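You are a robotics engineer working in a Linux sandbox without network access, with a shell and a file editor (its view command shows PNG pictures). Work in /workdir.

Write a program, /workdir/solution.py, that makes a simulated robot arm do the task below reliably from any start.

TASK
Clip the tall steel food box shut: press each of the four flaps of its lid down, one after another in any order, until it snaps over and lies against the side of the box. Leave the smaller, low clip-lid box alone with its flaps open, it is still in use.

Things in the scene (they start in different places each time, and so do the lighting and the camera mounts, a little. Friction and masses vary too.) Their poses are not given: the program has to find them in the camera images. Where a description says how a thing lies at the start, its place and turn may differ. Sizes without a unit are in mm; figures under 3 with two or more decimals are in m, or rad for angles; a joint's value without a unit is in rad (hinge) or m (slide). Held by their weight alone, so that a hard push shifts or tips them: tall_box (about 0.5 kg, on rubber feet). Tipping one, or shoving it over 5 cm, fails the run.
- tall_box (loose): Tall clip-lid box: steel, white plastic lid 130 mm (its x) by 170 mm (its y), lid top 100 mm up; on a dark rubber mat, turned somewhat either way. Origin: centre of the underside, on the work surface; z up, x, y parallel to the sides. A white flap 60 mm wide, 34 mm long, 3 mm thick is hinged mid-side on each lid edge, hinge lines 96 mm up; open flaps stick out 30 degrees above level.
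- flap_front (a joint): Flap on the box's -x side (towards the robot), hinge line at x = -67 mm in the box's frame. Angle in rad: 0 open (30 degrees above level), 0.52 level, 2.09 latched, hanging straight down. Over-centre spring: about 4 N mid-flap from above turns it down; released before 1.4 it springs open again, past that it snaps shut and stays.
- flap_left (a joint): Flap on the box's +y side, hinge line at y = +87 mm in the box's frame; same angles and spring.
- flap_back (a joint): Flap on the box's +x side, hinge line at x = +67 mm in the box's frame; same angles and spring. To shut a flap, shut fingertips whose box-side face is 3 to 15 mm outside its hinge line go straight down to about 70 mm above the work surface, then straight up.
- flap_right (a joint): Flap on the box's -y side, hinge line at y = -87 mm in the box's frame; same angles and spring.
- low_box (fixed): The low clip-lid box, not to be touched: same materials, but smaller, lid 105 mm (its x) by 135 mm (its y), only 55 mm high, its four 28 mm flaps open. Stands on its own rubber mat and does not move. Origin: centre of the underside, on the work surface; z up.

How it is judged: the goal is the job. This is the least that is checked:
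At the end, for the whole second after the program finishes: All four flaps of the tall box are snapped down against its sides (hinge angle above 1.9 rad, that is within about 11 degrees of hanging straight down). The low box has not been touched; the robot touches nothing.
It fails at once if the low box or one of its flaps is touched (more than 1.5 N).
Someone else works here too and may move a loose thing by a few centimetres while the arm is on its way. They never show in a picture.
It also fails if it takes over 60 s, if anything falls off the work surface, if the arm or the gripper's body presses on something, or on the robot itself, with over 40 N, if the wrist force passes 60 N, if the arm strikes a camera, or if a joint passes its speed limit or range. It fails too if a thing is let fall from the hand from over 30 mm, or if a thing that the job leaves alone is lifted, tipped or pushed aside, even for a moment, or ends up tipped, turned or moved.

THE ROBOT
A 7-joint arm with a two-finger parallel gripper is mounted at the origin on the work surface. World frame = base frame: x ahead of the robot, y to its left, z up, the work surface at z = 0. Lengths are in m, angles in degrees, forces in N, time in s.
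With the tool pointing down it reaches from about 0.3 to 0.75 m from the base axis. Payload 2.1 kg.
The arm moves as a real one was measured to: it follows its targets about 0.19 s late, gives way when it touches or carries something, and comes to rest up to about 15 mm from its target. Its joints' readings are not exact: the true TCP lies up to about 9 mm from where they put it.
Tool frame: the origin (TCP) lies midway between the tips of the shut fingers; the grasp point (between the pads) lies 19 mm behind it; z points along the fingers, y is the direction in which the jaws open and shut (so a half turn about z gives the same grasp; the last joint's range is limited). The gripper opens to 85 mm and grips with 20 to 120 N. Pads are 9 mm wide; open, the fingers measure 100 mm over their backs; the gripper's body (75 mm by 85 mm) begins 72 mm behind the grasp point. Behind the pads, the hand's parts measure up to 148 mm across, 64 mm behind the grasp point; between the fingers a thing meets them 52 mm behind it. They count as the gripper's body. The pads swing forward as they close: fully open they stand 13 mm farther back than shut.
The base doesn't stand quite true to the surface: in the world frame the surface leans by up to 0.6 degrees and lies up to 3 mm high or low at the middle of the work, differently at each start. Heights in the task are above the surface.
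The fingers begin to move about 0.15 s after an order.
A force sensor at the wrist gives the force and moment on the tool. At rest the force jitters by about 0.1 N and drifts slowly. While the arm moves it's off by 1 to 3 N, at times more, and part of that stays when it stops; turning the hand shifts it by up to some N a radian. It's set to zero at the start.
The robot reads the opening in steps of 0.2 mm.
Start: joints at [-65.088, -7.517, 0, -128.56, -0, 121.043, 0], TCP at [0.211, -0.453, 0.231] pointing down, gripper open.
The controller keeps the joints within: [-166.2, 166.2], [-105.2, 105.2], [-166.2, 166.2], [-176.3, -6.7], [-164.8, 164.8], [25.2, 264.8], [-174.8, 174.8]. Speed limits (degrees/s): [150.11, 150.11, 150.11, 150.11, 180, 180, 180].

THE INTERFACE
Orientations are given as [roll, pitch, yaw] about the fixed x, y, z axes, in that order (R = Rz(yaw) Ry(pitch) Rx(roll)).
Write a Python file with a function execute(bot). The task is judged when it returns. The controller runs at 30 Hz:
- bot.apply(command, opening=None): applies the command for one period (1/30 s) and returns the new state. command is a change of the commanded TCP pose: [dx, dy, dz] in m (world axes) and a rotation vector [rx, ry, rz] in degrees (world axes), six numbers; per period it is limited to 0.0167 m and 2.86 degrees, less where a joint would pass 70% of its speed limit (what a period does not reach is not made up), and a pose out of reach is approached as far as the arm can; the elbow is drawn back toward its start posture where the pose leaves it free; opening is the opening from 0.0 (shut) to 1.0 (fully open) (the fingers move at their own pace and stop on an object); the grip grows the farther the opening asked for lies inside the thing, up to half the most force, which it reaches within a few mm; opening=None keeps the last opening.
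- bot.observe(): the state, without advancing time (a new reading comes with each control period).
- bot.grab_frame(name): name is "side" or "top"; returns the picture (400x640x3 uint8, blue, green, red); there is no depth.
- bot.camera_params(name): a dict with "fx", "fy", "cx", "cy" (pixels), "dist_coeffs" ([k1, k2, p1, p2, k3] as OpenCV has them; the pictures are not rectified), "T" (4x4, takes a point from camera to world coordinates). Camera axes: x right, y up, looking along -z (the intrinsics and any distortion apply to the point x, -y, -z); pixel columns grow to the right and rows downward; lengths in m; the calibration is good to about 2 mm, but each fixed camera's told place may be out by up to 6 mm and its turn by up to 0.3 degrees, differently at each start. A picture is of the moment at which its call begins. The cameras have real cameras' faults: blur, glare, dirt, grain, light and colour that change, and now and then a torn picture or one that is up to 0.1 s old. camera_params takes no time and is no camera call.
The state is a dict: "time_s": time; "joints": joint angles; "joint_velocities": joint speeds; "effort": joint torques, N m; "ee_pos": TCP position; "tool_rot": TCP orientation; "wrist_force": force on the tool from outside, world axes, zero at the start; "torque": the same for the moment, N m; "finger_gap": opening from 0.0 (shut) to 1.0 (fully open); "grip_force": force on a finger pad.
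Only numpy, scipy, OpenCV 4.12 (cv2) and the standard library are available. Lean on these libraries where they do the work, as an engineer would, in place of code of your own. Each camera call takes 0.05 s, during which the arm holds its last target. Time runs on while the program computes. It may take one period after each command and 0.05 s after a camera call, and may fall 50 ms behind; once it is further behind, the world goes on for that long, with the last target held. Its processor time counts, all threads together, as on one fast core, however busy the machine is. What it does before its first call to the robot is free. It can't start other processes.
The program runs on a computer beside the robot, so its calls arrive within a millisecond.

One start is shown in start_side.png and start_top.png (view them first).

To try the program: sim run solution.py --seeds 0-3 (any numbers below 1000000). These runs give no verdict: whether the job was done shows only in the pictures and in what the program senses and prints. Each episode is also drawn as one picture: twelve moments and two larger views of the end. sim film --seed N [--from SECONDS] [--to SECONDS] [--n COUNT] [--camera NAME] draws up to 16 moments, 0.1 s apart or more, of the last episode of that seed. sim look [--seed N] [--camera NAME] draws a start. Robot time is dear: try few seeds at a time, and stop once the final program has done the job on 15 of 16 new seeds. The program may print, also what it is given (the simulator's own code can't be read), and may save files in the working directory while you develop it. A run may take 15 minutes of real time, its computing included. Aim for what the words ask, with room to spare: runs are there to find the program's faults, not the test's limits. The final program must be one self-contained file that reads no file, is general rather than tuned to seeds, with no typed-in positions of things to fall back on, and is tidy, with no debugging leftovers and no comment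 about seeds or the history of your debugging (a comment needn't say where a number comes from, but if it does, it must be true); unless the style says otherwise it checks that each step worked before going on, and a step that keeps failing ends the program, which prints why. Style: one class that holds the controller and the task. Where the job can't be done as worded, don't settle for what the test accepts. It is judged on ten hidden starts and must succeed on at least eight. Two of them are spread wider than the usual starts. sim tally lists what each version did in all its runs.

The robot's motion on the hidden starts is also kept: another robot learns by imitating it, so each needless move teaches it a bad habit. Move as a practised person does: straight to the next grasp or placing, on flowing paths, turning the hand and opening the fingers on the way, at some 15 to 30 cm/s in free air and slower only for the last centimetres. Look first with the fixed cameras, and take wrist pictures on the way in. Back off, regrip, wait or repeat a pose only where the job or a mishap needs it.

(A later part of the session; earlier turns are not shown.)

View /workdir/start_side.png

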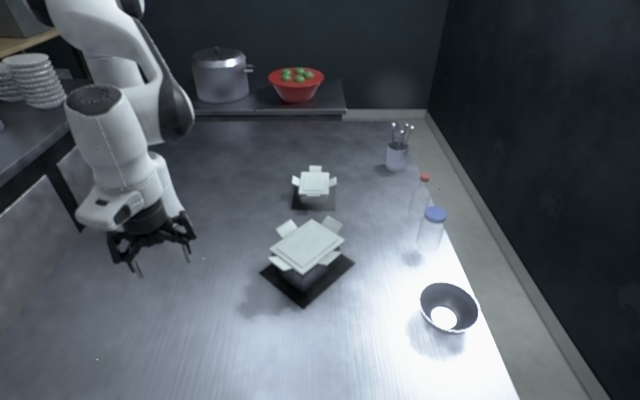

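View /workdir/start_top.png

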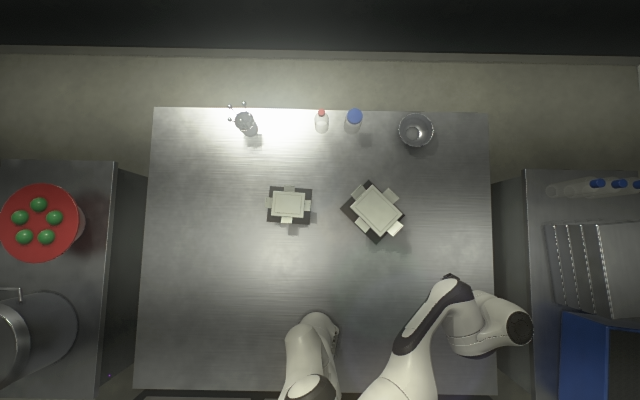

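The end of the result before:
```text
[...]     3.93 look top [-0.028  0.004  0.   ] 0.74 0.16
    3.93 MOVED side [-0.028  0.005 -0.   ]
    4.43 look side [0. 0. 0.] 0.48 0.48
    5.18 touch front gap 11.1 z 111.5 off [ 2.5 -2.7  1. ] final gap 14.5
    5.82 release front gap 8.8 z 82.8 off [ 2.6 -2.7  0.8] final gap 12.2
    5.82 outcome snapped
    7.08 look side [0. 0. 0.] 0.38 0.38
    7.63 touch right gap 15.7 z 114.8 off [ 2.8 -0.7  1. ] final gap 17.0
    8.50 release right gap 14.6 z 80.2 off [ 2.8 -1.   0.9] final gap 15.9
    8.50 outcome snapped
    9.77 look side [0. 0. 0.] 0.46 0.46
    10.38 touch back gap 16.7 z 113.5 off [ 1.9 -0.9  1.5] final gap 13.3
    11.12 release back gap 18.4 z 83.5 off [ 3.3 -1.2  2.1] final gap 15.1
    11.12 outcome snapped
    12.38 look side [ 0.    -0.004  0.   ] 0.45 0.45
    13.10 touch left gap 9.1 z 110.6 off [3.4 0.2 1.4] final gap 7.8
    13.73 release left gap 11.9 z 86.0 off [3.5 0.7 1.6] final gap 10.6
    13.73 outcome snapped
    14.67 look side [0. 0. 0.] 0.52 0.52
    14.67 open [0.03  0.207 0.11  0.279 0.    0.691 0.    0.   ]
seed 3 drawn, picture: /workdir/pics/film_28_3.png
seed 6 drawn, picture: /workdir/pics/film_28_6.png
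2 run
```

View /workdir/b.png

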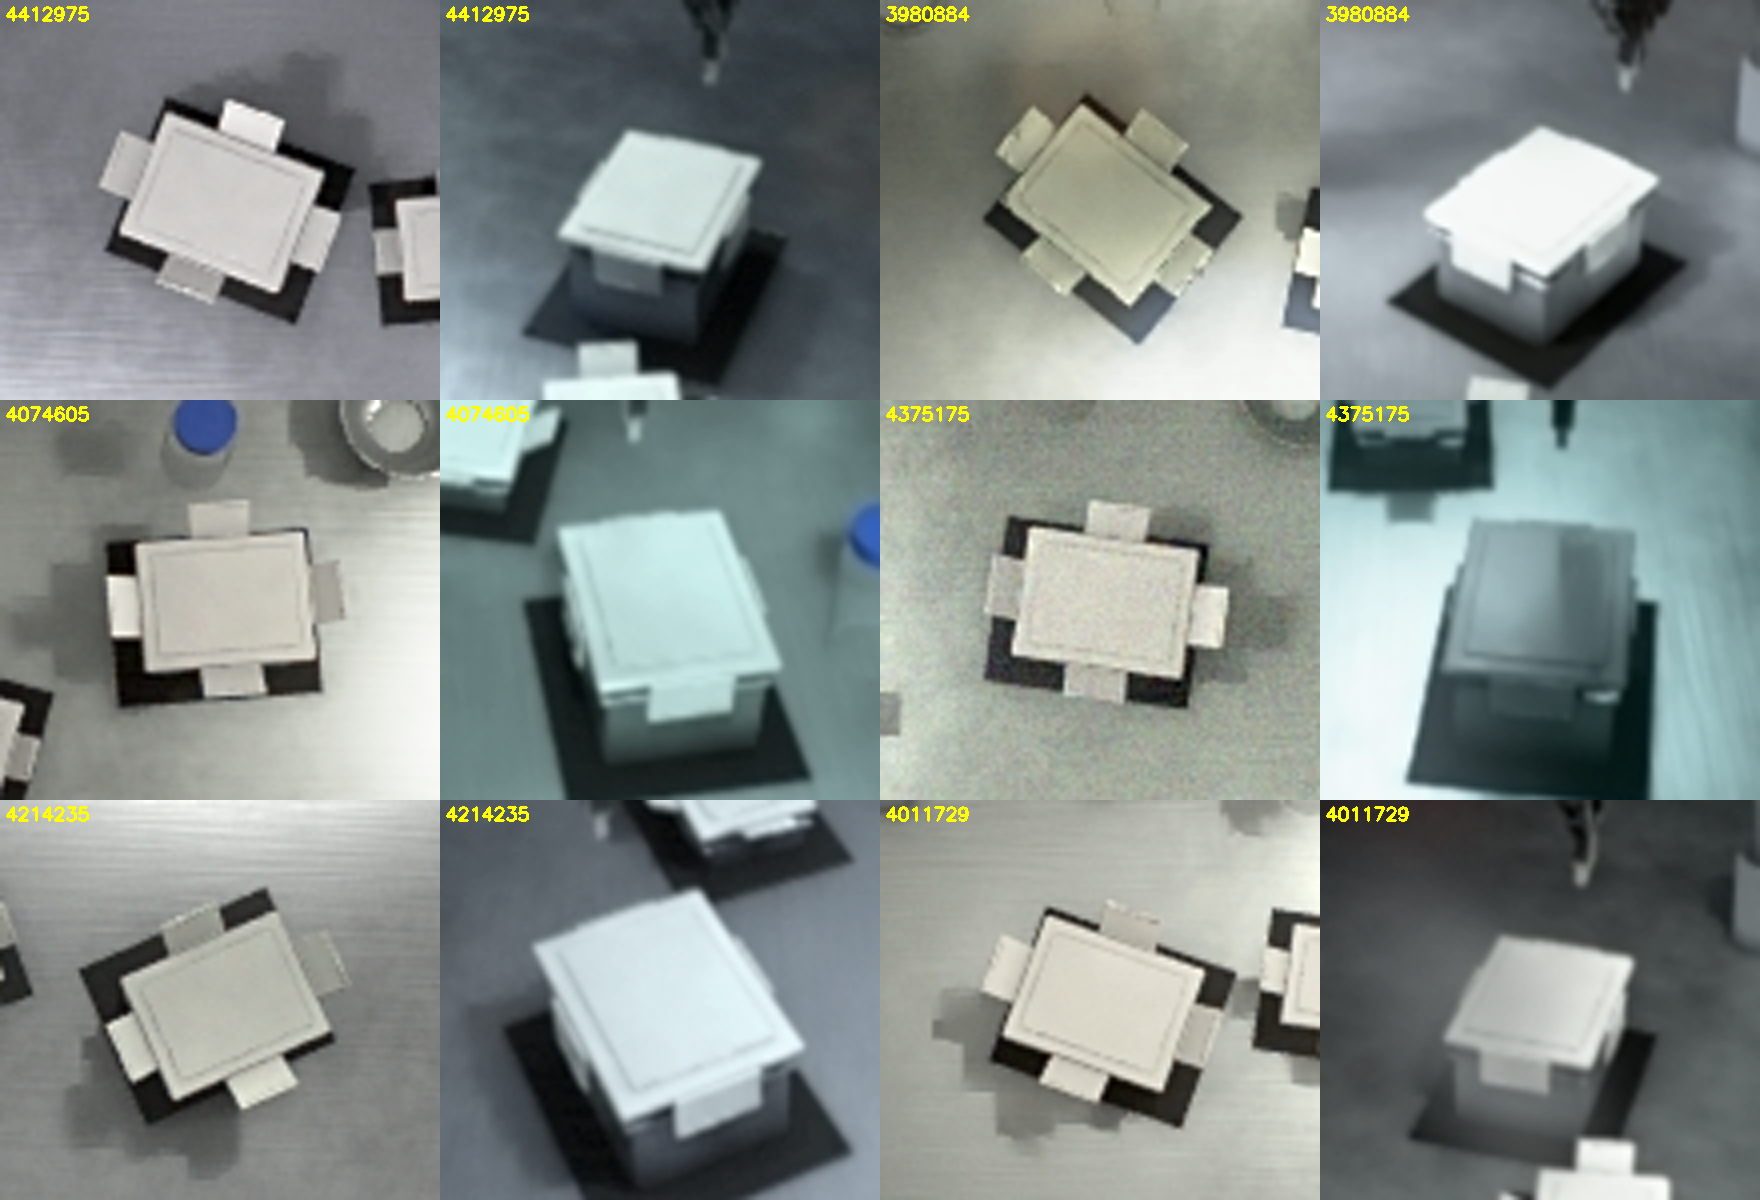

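```bash
cd /workdir; cp solution.py solution_notes.py; sed -i '/self.bot.note(/d' solution.py
: > looks.txt; for s in $(seq 100 139); do sim look --seed $s --camera top | cut -d' ' -f2 >> looks.txt; done
cat > t8.py <<'E'
import pickle,glob
from solution import *
d=pickle.load(open('data/r_4080843.pkl','rb'))
class B:
    def observe(s): return d['L'][0]
    def camera_params(s,n): return d['cams'][n]
    def grab_frame(s,n): return s.im
b=B();k=BoxClipper(b);T=[];R=[]
for f in open('looks.txt').read().split():
    b.im=cv2.imread(f); im=k.picture('top')
    P,S=k.search('top',im,(.53,0),(.22,.42),np.radians(np.arange(-90,90,5))); p=P[S.argmax()]
    R.append([S.max(),S[np.linalg.norm(P[:,:2]-p[:2],axis=1)>.04].max(),*p])
    v=b.im.copy()
    for u in k.project('top',k.outline('top',p,FLAPS,.012)[0]).round().astype(int): v[u[1],u[0]]=(0,0,255)
    T.append(v[120:270,200:450])
R=np.array(R);np.set_printoptions(precision=2,suppress=True);print(R.min(0),R.max(0),np.sort(R[:,0])[:6])
cv2.imwrite('a.png',np.vstack([np.hstack(T[i:i+5]) for i in range(0,40,5)]))
E
python3 t8.py; cat solution.py
```

View /workdir/a.png

```text
[ 0.37  0.16  0.43 -0.26 -0.52] [0.58 0.24 0.65 0.3  0.7 ] [0.37 0.37 0.39 0.39 0.4  0.4 ]
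"""Clip the tall food box shut by pressing its four lid flaps down with the shut fingertips.

The fixed cameras find the box by matching the outline of its lid and flaps. Cameras and joint
readings are each some millimetres out, so the heights at which the fingertips meet a flap and at
which it snaps away refine the box's place in the arm's own frame, flap by flap.
"""
from collections import deque

import cv2
import numpy as np
from scipy.interpolate import CubicHermiteSpline
from scipy.ndimage import gaussian_filter, map_coordinates
from scipy.optimize import least_squares
from scipy.spatial.transform import Rotation

# The box, in its own frame (m, rad).
LID_HALF = np.array([0.065, 0.085, 0.0])
LID_TOP, LID_THICK = 0.100, 0.004
HINGE_GAP, HINGE_Z = 0.002, 0.096
FLAP_LENGTH, FLAP_HALF_WIDTH, FLAP_HALF_THICK = 0.034, 0.030, 0.0015
FLAP_RISE = np.radians(30)
SNAP_DIP = 1.4 - FLAP_RISE
SNAP_REACH = FLAP_LENGTH * np.cos(SNAP_DIP)
FLAPS = {"front": np.array([-1.0, 0, 0]), "right": np.array([0, -1.0, 0]),
         "back": np.array([1.0, 0, 0]), "left": np.array([0, 1.0, 0])}

# The arm: modified Denavit-Hartenberg rows (a, d, alpha) and a model of how it follows.
LINKS = [(0, 0.333, 0), (0, 0, -90), (0, 0.316, 90), (0.0825, 0, 90),
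         (-0.0825, 0.384, -90), (0, 0, 90), (0.088, 0, 90)]
JOINT_STIFFNESS = np.diag([40.0, 30, 50, 25, 35, 25, 10])
TOOL_STIFFNESS = np.diag([470.0, 470, 470, 15, 15, 15])
JOINT_FRICTION = np.array([0.25, 0.8, 0.2, 0.25, 0.6, 0.85, 0.3])
DELAY, LAG = 0.085, 0.09
PERIOD, MAX_STEP = 1 / 30, 0.016
TIP_HALF = np.array([0.0045, 0.0065, 0.0])
# Joint readings less true TCP: usual value (outward from the base, leftward, up) and spread.
READING_BIAS = np.array([0.0055, -0.002, 0.004])
READING_SPREAD = np.array([0.0045, 0.0045, 0.0035])

# The press. "Gap" is from the hinge line out to the fingertips' box-side face.
AIM_GAP = 0.0118
CLEAR_Z, HOVER_Z, BOTTOM_Z, LOWEST_Z, PARK_Z = 0.106, 0.130, 0.072, 0.067, 0.160
TRAVEL_SPEED, RISE_SPEED, PRESS_SPEED, CREEP_SPEED = 0.22, 0.14, 0.05, 0.015
TOUCH_FORCE, RELEASE_FORCE, BLOCK_FORCE = 1.4, 0.9, 10.0

# Outline match scores.
FOUND_SCORE, SEEN_SCORE, MOVED_MARGIN, FLAP_SCORE = 0.25, 0.22, 0.08, 0.45

ATTEMPTS = 4
TIME_LIMIT = 57.0
UP = np.array([0.0, 0.0, 1.0])


class TaskFailed(Exception):
    """A step kept failing."""


def turn(yaw):
    return Rotation.from_euler("z", yaw).as_matrix()


class BoxClipper:
    def __init__(self, bot):
        self.bot = bot
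        self.state = bot.observe()
        self.cameras = {name: bot.camera_params(name) for name in ("top", "side")}

        # The path's present point, and the command that makes the arm follow it.
        self.point = np.array(self.state["ee_pos"])
        self.velocity = np.zeros(3)
        self.yaw = np.radians(self.state["tool_rot"][2])
        self.command = self.point.copy()
        self.command_rot = Rotation.from_euler("xyz", [np.pi, 0, self.yaw])
        self.trail = deque([(self.state["time_s"], *self.point)], maxlen=12)
        self.expected = self.point.copy()
        self.trim = np.zeros(3)
        self.sliding = np.zeros(7)
        self.forces = deque(maxlen=8)

        # The box as seen (x, y, yaw), and a belief over its offset from there in the arm's frame.
        self.box = None
        self.views = {}
        self.open_flaps = list(FLAPS)
        axis = np.linspace(-0.021, 0.021, 43)
        self.errors = np.stack(np.meshgrid(axis, axis, axis[7:-7], indexing="ij"), -1)
        self.offsets = self.belief = self.offset = None

    # ---------------------------------------------------------------- arm

    def jacobian(self):
        frame, axes, origins = np.eye(4), [], []
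        for (a, d, alpha), q in zip(LINKS, np.radians(self.state["joints"])):
            ca, sa = np.cos(np.radians(alpha)), np.sin(np.radians(alpha))
            c, s = np.cos(q), np.sin(q)
            frame = frame @ [[c, -s, 0, a], [s * ca, c * ca, -sa, -sa * d],
                             [s * sa, c * sa, ca, ca * d], [0, 0, 0, 1]]
            axes.append(frame[:3, 2])
            origins.append(frame[:3, 3])
        return np.hstack([np.cross(axes, self.state["ee_pos"] - np.array(origins)), axes]).T

    def friction_lead(self, twist):
        """How far the command must lead the path to overcome the joints' friction."""
        jac = self.jacobian()
        self.sliding = np.clip(self.sliding + np.linalg.pinv(jac) @ twist / 0.003, -1, 1)
        stiffness = JOINT_STIFFNESS + jac.T @ TOOL_STIFFNESS @ jac
        return jac @ np.linalg.solve(stiffness, JOINT_FRICTION * self.sliding)

    def step(self, point, yaw, trimming=False):
        """One control period towards a path point, fingers shut and pointing down."""
        lead = self.friction_lead(np.r_[point - self.point, 0, 0, yaw - self.yaw])
        self.point, self.yaw = point, yaw
        move = point + lead[:3] + self.trim - self.command
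        move *= min(1.0, MAX_STEP / max(np.linalg.norm(move), 1e-9))
        rot = Rotation.from_rotvec(lead[3:]) * Rotation.from_euler("xyz", [np.pi, 0, yaw])
        spin = (rot * self.command_rot.inv()).as_rotvec(degrees=True)
        spin *= min(1.0, 2.8 / max(np.linalg.norm(spin), 1e-9))
        self.command += move
        self.command_rot = Rotation.from_rotvec(spin, degrees=True) * self.command_rot
        self.state = self.bot.apply([*move, *spin], 0.0)
        self.forces.append(self.state["wrist_force"][2])

        # In slow, free motion, trim away what differs from where a merely late arm would be.
        now = self.state["time_s"]
        elapsed = now - self.trail[-1][0]
        self.trail.append((now, *point))
        times, *path = np.array(self.trail).T
        late = np.array([np.interp(now - DELAY, times, axis) for axis in path])
        self.expected += (late - self.expected) * elapsed / (LAG + elapsed)
        if trimming:
            speed = np.linalg.norm(late - self.expected) / LAG
            gain = 3.0 / (1 + (speed / 0.08) ** 4)
            error = self.expected - self.state["ee_pos"]
            self.trim = np.clip(self.trim + gain * PERIOD * error, -0.012, 0.012)
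        if now > TIME_LIMIT:
            raise TaskFailed("out of time")

    def glide(self, goal, end_velocity, duration, yaw=None, trimming=False):
        """Follow a smooth curve that carries on from the present motion."""
        times = PERIOD * np.arange(1, round(duration / PERIOD) + 1)
        curve = CubicHermiteSpline([0, times[-1]],
                                   [[*self.point, self.yaw], [*goal, self.yaw if yaw is None else yaw]],
                                   [[*self.velocity, 0], [*end_velocity, 0]])
        for t, pose in zip(times, curve(times)):
            self.step(pose[:3], pose[3], trimming and t > 0.5 * duration)
        self.velocity = np.array(end_velocity)

    # ---------------------------------------------------------------- cameras

    def project(self, name, points):
        camera = self.cameras[name]
        frame = np.asarray(camera["T"])
        local = (points - frame[:3, 3]) @ frame[:3, :3]
        ray = local[..., :2] / local[..., 2:] * [-1, 1]
        k1, k2, _, _, k3 = camera["dist_coeffs"]
        r2 = (ray ** 2).sum(-1, keepdims=True)
        ray *= 1 + r2 * (k1 + r2 * (k2 + r2 * k3))
        return ray * [camera["fx"], camera["fy"]] + [camera["cx"], camera["cy"]]

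    def eye(self, name):
        return np.asarray(self.cameras[name]["T"])[:3, 3]

    def picture(self, name):
        grey = cv2.cvtColor(self.bot.grab_frame(name), cv2.COLOR_BGR2GRAY)
        return cv2.GaussianBlur(grey.astype(np.float32), (0, 0), 0.7)

    def outline(self, name, pose, open_flaps, spacing):
        """Points, directions and part names along the edges of the lid and flaps a camera sees."""
        rot, origin = turn(pose[2]), np.array([pose[0], pose[1], 0])
        eye = (self.eye(name) - origin) @ rot
        edges = []
        for flap, out in FLAPS.items():
            along = np.cross(UP, out)
            half, corner = abs(out) @ LID_HALF, abs(along) @ LID_HALF - 0.003
            middle = out * half + UP * (LID_TOP - LID_THICK * (eye @ out > half))
            beside = FLAP_HALF_WIDTH + 0.005
            edges += [(middle - along * corner, middle - along * beside, "lid"),
                      (middle + along * beside, middle + along * corner, "lid")]
            hinge = out * (half + HINGE_GAP) + UP * HINGE_Z
            if flap in open_flaps:
                blade = (out * np.cos(FLAP_RISE) + UP * np.sin(FLAP_RISE)) * FLAP_LENGTH
            elif (eye - hinge) @ out > 0.3 * np.linalg.norm(eye - hinge):
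                blade = -UP * FLAP_LENGTH
            else:
                continue
            side = along * FLAP_HALF_WIDTH
            edges += [(hinge - side + 0.2 * blade, hinge - side + 0.95 * blade, flap),
                      (hinge - 0.9 * side + blade, hinge + 0.9 * side + blade, flap),
                      (hinge + side + 0.95 * blade, hinge + side + 0.2 * blade, flap)]
        points, directions, parts = [], [], []
        for start, end, part in edges:
            length = np.linalg.norm(end - start)
            count = max(2, int(length / spacing))
            points.append(start + np.outer((np.arange(count) + 0.5) / count, end - start))
            directions += [(end - start) / length] * count
            parts += [part] * count
        return np.vstack(points) @ rot.T + origin, np.array(directions) @ rot.T, np.array(parts)

    def search(self, name, image, centre, reach, yaws):
        """A grid of poses and how well each matches the picture, laid onto the lid's plane."""
        cell, pad, bins = 0.004, 40, 12
        count = 2 * np.ceil(np.array(reach) / cell).astype(int) + 1
        xs, ys = (c + cell * (np.arange(n + 2 * pad) - n // 2 - pad) for c, n in zip(centre, count))
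        plane = np.stack(np.broadcast_arrays(xs[:, None], ys[None], LID_TOP), -1)
        flat = cv2.remap(np.sqrt(image + 8), self.project(name, plane).astype(np.float32), None,
                         cv2.INTER_LINEAR, borderMode=cv2.BORDER_REPLICATE)
        size, angle = cv2.cartToPolar(cv2.Sobel(flat, -1, 0, 1), cv2.Sobel(flat, -1, 1, 0))
        agree = np.cos(angle - np.arange(bins, dtype=np.float32)[:, None, None] * np.float32(np.pi / bins))
        square = agree * agree
        flap_edge = size / (size + 1.2) * (square * square * square - 0.3)
        # The lid is usually brighter than what lies behind it; a flap may be either.
        lid_edge = np.concatenate([np.where(agree < 0, flap_edge, 0.3 * flap_edge),
                                   np.where(agree > 0, flap_edge, 0.3 * flap_edge)])

        eye = self.eye(name)
        scores = np.zeros((len(yaws), *count), np.float32)
        for score, yaw in zip(scores, yaws):
            points, directions, parts = self.outline(name, (*centre, yaw), self.open_flaps, 0.009)
            rays = np.array([points, points + 0.001 * directions]) - eye
            here, ahead = (eye + rays * (LID_TOP - eye[2]) / rays[..., 2:])[..., :2]
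            dx, dy = (ahead - here).T
            facing = np.round(np.arctan2(-dx, dy) * bins / np.pi).astype(int)
            for (i, j), k, part in zip(np.round((here - centre) / cell).astype(int) + pad, facing, parts):
                edge = lid_edge[k % (2 * bins)] if part == "lid" else flap_edge[k % bins]
                score += edge[i:i + count[0], j:j + count[1]]
            score /= len(parts)
        grid_yaw, grid_x, grid_y = np.meshgrid(yaws, xs[pad:-pad], ys[pad:-pad], indexing="ij")
        return np.stack([grid_x, grid_y, grid_yaw], -1).reshape(-1, 3), scores.ravel()

    def search_near(self, name, image):
        """As search, around where this camera last saw the box; the poses are changes from there."""
        pose = self.views[name]
        poses, scores = self.search(name, image, pose[:2], (0.07, 0.07), pose[2] + np.radians(np.arange(-20, 21, 4)))
        return poses - pose, scores

    def find_edges(self, name, image, pose, open_flaps, reach):
        """For each outline point, the strongest edge within reach (pixels) across the outline."""
        points, directions, parts = self.outline(name, pose, open_flaps, 0.004)
        pixels = self.project(name, points)
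        normals = (self.project(name, points + 0.001 * directions) - pixels)[:, ::-1] * [-1, 1]
        normals /= np.linalg.norm(normals, axis=1, keepdims=True)
        steps = np.arange(-reach - 0.5, reach + 0.51, 0.25)
        across = pixels[:, None] + steps[:, None] * normals[:, None]
        profile = map_coordinates(image, [across[..., 1], across[..., 0]], order=1, mode="nearest")
        drop = (profile[:, :-4] - profile[:, 4:]) / (profile.mean() + 8)
        drop = np.where((parts == "lid")[:, None], np.maximum(drop, -0.3 * drop), abs(drop))
        peak = drop.max(1)
        crest = np.maximum(drop - 0.75 * peak[:, None], 0) + 1e-9
        shifts = crest @ steps[2:-2] / crest.sum(1)
        weights = (peak > np.maximum(drop[:, 0], drop[:, -1])) * peak / (peak + 0.05)
        return points, pixels + shifts[:, None] * normals, normals, weights, parts

    def refine(self, name, image, pose):
        for reach in (2.5, 1.5):
            points, edges, normals, weights, _ = self.find_edges(name, image, pose, self.open_flaps, reach)
            local = (points - [*pose[:2], 0]) @ turn(pose[2])

            def misfit(p):
                pixels = self.project(name, local @ turn(p[2]).T + [*p[:2], 0])
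                return weights * ((pixels - edges) * normals).sum(1)

            pose = least_squares(misfit, pose, loss="cauchy", f_scale=0.3,
                                 x_scale=[0.003, 0.003, 0.03], max_nfev=5).x
        return pose

    def locate_box(self):
        """Find the tall box from above, and average in the side camera where that sees it too."""
        for _ in range(ATTEMPTS):
            image = self.picture("top")
            poses, scores = self.search("top", image, (0.53, 0.0), (0.22, 0.42), np.radians(np.arange(-90, 90, 5)))
            if scores.max() > FOUND_SCORE:
                break
        else:
            raise TaskFailed("the tall box is not to be seen in the top picture")
        top = self.refine("top", image, poses[scores.argmax()])
        image = self.picture("side")
        poses, scores = self.search("side", image, top[:2], (0.02, 0.028), top[2:])
        side = self.refine("side", image, poses[scores.argmax()]) if scores.max() > SEEN_SCORE else top
        self.views = {"top": top, "side": side}
        self.box = top + (side - top) * [0.5, 0.25, 0]
        self.reset_belief()

    def follow_box(self):
        """Look again; if the box clearly stands elsewhere, take up its new pose and say so."""
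        images, scores = {}, {}
        for name in ("side", "top"):
            images[name] = self.picture(name)
            changes, scores[name] = self.search_near(name, images[name])
            total = sum(scores.values())
            unmoved = total[(abs(changes) < [0.005, 0.005, 0.08]).all(1)].max()
            if unmoved > max(SEEN_SCORE, total.max() - 0.02):
                return False
        best = total.argmax()
        if total[best] < max(SEEN_SCORE, unmoved + MOVED_MARGIN):
            return False
        name = max(scores, key=lambda camera: scores[camera][best])
        change = self.refine(name, images[name], self.views[name] + changes[best]) - self.views[name]
        self.box = self.box + change
        self.views = {camera: view + change for camera, view in self.views.items()}
        self.reset_belief()
        return True

    def flaps_seen_open(self):
        """The flaps whose open outline fits the side picture and whose shut outline does not."""
        image = self.picture("side")
        pose = self.refine("side", image, self.views["side"])
        fits = []
        for open_flaps in (FLAPS, ()):
            points, edges, _, weights, parts = self.find_edges("side", image, pose, open_flaps, 2.5)
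            match = weights * (np.linalg.norm(edges - self.project("side", points), axis=1) < 1.2)
            fits.append({flap: match[parts == flap].mean() for flap in FLAPS if flap in parts})
        as_open, as_shut = fits
        return [flap for flap in FLAPS if as_open[flap] > FLAP_SCORE > as_shut.get(flap, 0)]

    # ---------------------------------------------------------------- touch

    def reset_belief(self):
        self.offsets = self.errors + turn(np.arctan2(self.box[1], self.box[0])) @ READING_BIAS
        self.set_belief(np.exp(-0.5 * ((self.errors / READING_SPREAD) ** 2).sum(-1)))

    def set_belief(self, weights):
        self.belief = weights / weights.sum()
        self.offset = np.tensordot(self.belief, self.offsets, 3)

    def weigh(self, misfit, spread):
        """Fold one felt event into the belief; a wild one changes little."""
        self.set_belief(self.belief * (np.exp(-0.5 * (misfit / spread) ** 2) + 1e-3))

    def outward(self, flap):
        return turn(self.box[2]) @ FLAPS[flap]

    def flap_point(self, flap, gap, height):
        """The TCP for a given gap and height at a flap, if cameras and readings were exact."""
        distance = abs(FLAPS[flap]) @ (LID_HALF + TIP_HALF) + HINGE_GAP + gap
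        return np.array([*self.box[:2], height]) + self.outward(flap) * distance

    def press_point(self, flap, height):
        """Where to send the TCP: farther out, away from the lid, while the offset is unsure."""
        doubt = np.sqrt((self.belief * ((self.offsets - self.offset) @ self.outward(flap)) ** 2).sum())
        return self.flap_point(flap, AIM_GAP + 0.5 * doubt, height) + self.offset

    def gap_and_height(self, flap, position, offsets):
        """The fingertips' true gap and height at a TCP reading, for given offsets."""
        relative = position - offsets - self.flap_point(flap, 0, 0)
        return relative @ self.outward(flap), relative[..., 2]

    def felt_touch(self, flap, position):
        """The fingertips' outer edge meets the rising flap: the farther out, the higher."""
        gap, height = self.gap_and_height(flap, position, self.offsets)
        outer_edge = np.minimum(gap + 2 * abs(FLAPS[flap]) @ TIP_HALF, FLAP_LENGTH * np.cos(FLAP_RISE))
        meets = HINGE_Z + FLAP_HALF_THICK / np.cos(FLAP_RISE) + outer_edge * np.tan(FLAP_RISE)
        self.weigh(height - np.maximum(meets, LID_TOP), 0.0013)

    def felt_release(self, flap, position):
        """Their inner edge loses the flap just past its snap, or off its end: the farther out, the lower."""
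        gap, height = self.gap_and_height(flap, position, self.offsets)
        snaps = gap * np.tan(SNAP_DIP) - FLAP_HALF_THICK / np.cos(SNAP_DIP) + 0.002
        slips = np.sqrt(np.maximum(FLAP_LENGTH ** 2 - gap ** 2, 0))
        self.weigh(np.where(gap > 0, height - HINGE_Z + np.minimum(snaps, slips), 1), 0.0028)

    def felt_block(self, flap, position):
        """They stand on the lid or on the hinge."""
        gap, height = self.gap_and_height(flap, position, self.offsets)
        self.weigh(np.hypot(np.maximum(gap - 0.003, 0), height - LID_TOP + 0.001), 0.002)

    def felt_no_snap(self, flap, position):
        """They went all the way down with the flap still pushing: too far out."""
        gap, _ = self.gap_and_height(flap, position, self.offsets)
        self.weigh(np.maximum(SNAP_REACH - gap, 0), 0.002)

    # ---------------------------------------------------------------- task

    def move_over(self, flap):
        """Swing over a flap and arrive moving downward, checking that the box is still in place."""
        for _ in range(ATTEMPTS):
            goal = self.press_point(flap, HOVER_Z)
            duration = 0.3 + np.linalg.norm(goal - self.point) / TRAVEL_SPEED
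            self.glide(goal, -UP * PRESS_SPEED, duration, self.box[2], trimming=True)
            if not self.follow_box():
                return
            self.velocity = UP * PRESS_SPEED
        raise TaskFailed("the box does not stay in one place")

    def press(self, flap):
        """Go straight down through a flap. Returns "snapped", "blocked", "no snap" or "nothing felt"."""
        touch, untouched, rest, waited = None, self.belief, 0.0, 0.0
        goal = self.press_point(flap, LOWEST_Z)
        while waited < 0.4:
            before = self.state["ee_pos"]
            speed = np.clip((self.point[2] - self.offset[2] - BOTTOM_Z) / 0.15, CREEP_SPEED, PRESS_SPEED)
            limits = np.array([CREEP_SPEED, CREEP_SPEED, speed])
            self.velocity = np.clip((goal - self.point) / PERIOD, -limits, limits)
            self.step(self.point + self.velocity * PERIOD, self.yaw, trimming=touch is None)
            waited += PERIOD * (self.point[2] < goal[2] + 1e-6)

            forces = np.array(self.forces)
            if touch is None:
                rest = np.median(forces[:-2])
            latest = forces[-2:] - rest
            if latest[-1] > BLOCK_FORCE:
                self.felt_block(flap, self.state["ee_pos"])
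                return "blocked"
            if touch is None and latest.min() > TOUCH_FORCE:
                touch = before
                self.felt_touch(flap, touch)
                goal = self.press_point(flap, LOWEST_Z)
            elif touch is not None and latest.max() < RELEASE_FORCE:
                if touch[2] - before[2] > 0.010:
                    self.felt_release(flap, before)
                    gap, _ = self.gap_and_height(flap, before, self.offset)
                    return "snapped" if gap < SNAP_REACH else "no snap"
                # Too short for a flap: it was the sensor's noise.
                touch = None
                self.set_belief(untouched)
                goal = self.press_point(flap, LOWEST_Z)
        if touch is None:
            return "nothing felt"
        self.felt_no_snap(flap, self.state["ee_pos"])
        return "no snap"

    def rise(self, flap):
        """Come up beside the lid, easing away from it, and leave still moving upward."""
        goal = self.point + 0.003 * self.outward(flap)
        goal[2] = max(CLEAR_Z + self.offset[2], self.state["ee_pos"][2] + 0.015)
        self.velocity = np.zeros(3)
        self.glide(goal, RISE_SPEED * UP, 0.33)

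    def shut(self, flap):
        """Press a flap until it snaps, or until there proves to be nothing left to press."""
        for _ in range(ATTEMPTS):
            self.move_over(flap)
            outcome = self.press(flap)
            self.rise(flap)
            # The readings' error differs a little from one flap to the next.
            self.set_belief(gaussian_filter(self.belief, 0.8))
            if outcome == "snapped" or (outcome == "nothing felt" and not self.follow_box()):
                self.open_flaps.remove(flap)
                return outcome
        raise TaskFailed(f"the {flap} flap would not snap shut ({outcome})")

    def run(self):
        self.locate_box()
        felt_down = set()
        for attempt in range(ATTEMPTS):
            for flap in list(self.open_flaps):
                if self.shut(flap) == "nothing felt" and attempt:
                    felt_down.add(flap)
            self.glide(self.flap_point(flap, 0.025, PARK_Z) + self.offset, np.zeros(3), 0.6)
            self.follow_box()
            self.open_flaps = [name for name in self.flaps_seen_open() if name not in felt_down]
            if not self.open_flaps:
                print("All four flaps are shut.")
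                return
        raise TaskFailed(f"still open: {', '.join(self.open_flaps)}")


def execute(bot):
    try:
        BoxClipper(bot).run()
    except TaskFailed as failure:
        print(f"Stopped: {failure}.")
```

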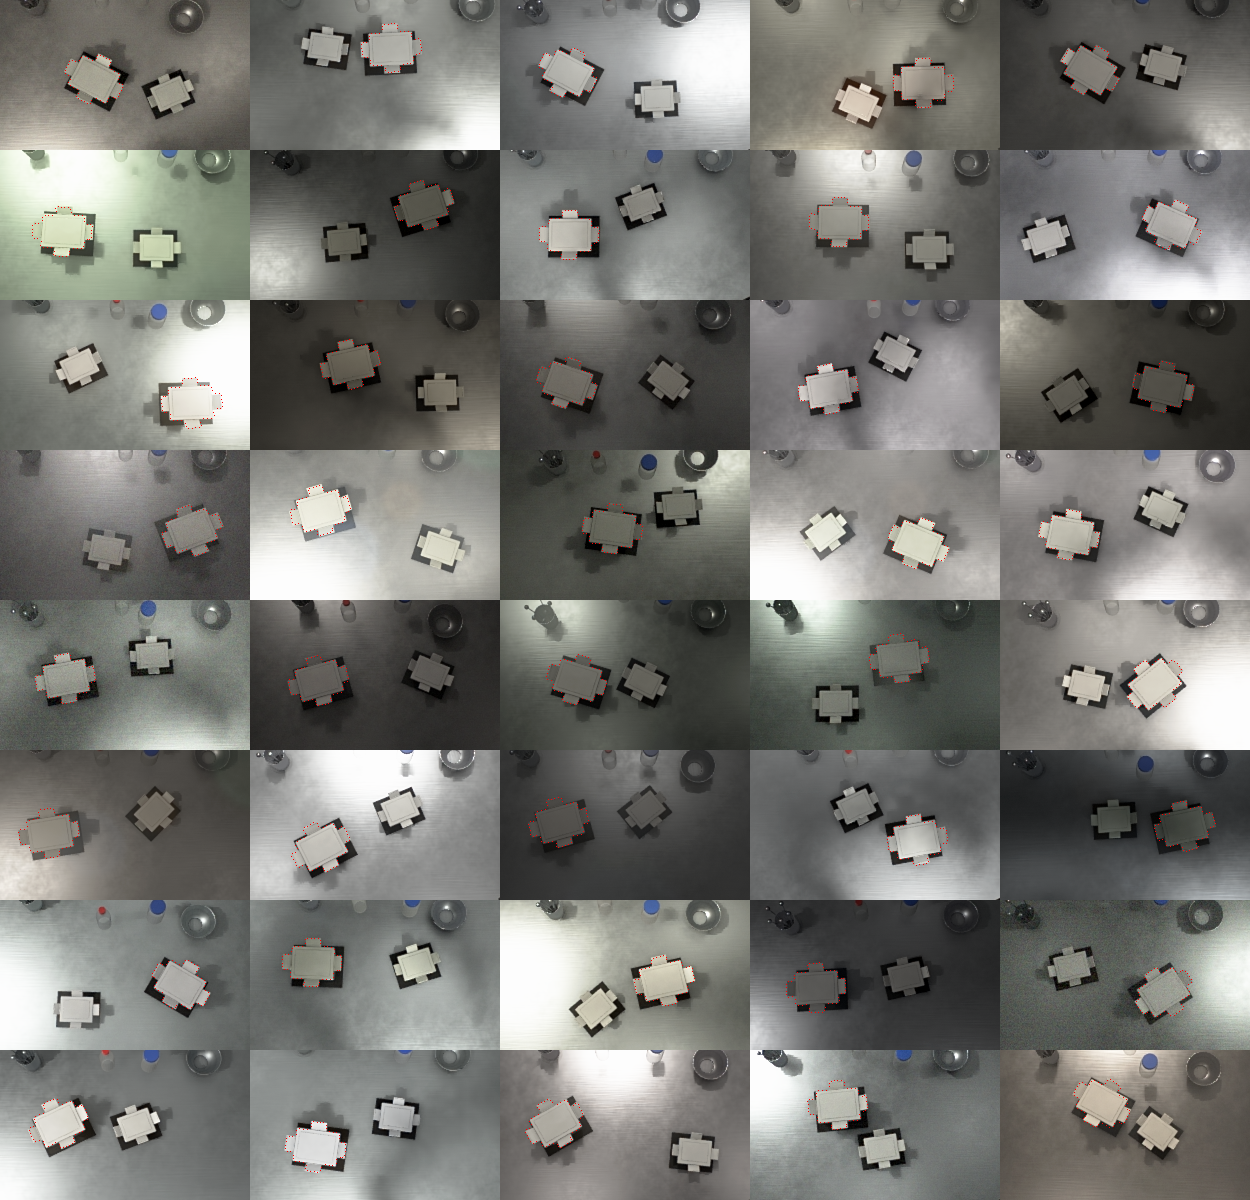

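```bash
cd /workdir; python3 - <<'E'
s=open('solution.py').read()
def rep(a,b):
    global s
    assert s.count(a)==1,a
    s=s.replace(a,b)
rep("= 0.25, 0.22, 0.08, 0.45","= 0.28, 0.22, 0.08, 0.45")
rep("TIP_HALF = np.array([0.0045, 0.0065, 0.0])\n# Joint readings less true TCP: usual value (outward from the base, leftward, up) and spread.\n",
"\n# Half the shut fingertips' size along the box's axes, with which the hand is aligned.\nTIP_HALF = np.array([0.0045, 0.0065, 0.0])\n\n# From where the cameras put a thing to where the arm's readings put it:\n# usual value (outward from the base, leftward, up) and spread.\n")
rep("class BoxClipper:\n",'class BoxClipper:\n    """Drives the arm along smooth paths, watches the box and presses its flaps in turn."""\n\n')
rep("    def refine(self, name, image, pose):\n",'    def refine(self, name, image, pose):\n        """Fit the outline to the picture\'s edges, to a fraction of a pixel."""\n')
rep("    def run(self):\n",'    def run(self):\n        """Go round the box, lift clear, and press again any flap that still looks open."""\n')
open('solution.py','w').write(s)
E
sim run solution.py --seeds 2000-2007 | tee f1.txt
```

```text
seed 2000: ran (13.53 s)
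  peaks (forces smoothed over 0.04 s; joint_speed as a share of its limit): {'wrist_N': 5.69, 'joint_speed': 0.27}
  printed:
    All four flaps are shut.
seed 2001: ran (13.81 s, 0.07 s of it while the program computed)
  peaks (forces smoothed over 0.04 s; joint_speed as a share of its limit): {'wrist_N': 5.48, 'joint_speed': 0.32}
  printed:
    All four flaps are shut.
seed 2002: ran (13.9 s)
  peaks (forces smoothed over 0.04 s; joint_speed as a share of its limit): {'wrist_N': 6.51, 'joint_speed': 0.24}
  printed:
    All four flaps are shut.
seed 2003: ran (13.47 s)
  peaks (forces smoothed over 0.04 s; joint_speed as a share of its limit): {'wrist_N': 5.21, 'joint_speed': 0.27}
  printed:
    All four flaps are shut.
seed 2004: ran (13.83 s)
  peaks (forces smoothed over 0.04 s; joint_speed as a share of its limit): {'wrist_N': 5.34, 'joint_speed': 0.26}
  printed:
    All four flaps are shut.
seed 2005: ran (14.77 s)
  peaks (forces smoothed over 0.04 s; joint_speed as a share of its limit): {'wrist_N': 6.22, 'joint_speed': 0.26}
  printed:
    All four flaps are shut.
seed 2006: ran (20.0 s)
  peaks (forces smoothed over 0.04 s; joint_speed as a share of its limit): {'wrist_N': 8.8, 'joint_speed': 0.27}
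  printed:
    All four flaps are shut.
seed 2007: ran (13.15 s, 0.05 s of it while the program computed)
  peaks (forces smoothed over 0.04 s; joint_speed as a share of its limit): {'wrist_N': 6.26, 'joint_speed': 0.29}
  printed:
    All four flaps are shut.
seed 2000 drawn, picture: /workdir/pics/film_36_2000.png
seed 2001 drawn, picture: /workdir/pics/film_36_2001.png
seed 2002 drawn, picture: /workdir/pics/film_36_2002.png
seed 2003 drawn, picture: /workdir/pics/film_36_2003.png
seed 2004 drawn, picture: /workdir/pics/film_36_2004.png
seed 2005 drawn, picture: /workdir/pics/film_36_2005.png
seed 2006 drawn, picture: /workdir/pics/film_36_2006.png
seed 2007 drawn, picture: /workdir/pics/film_36_2007.png
8 run
```

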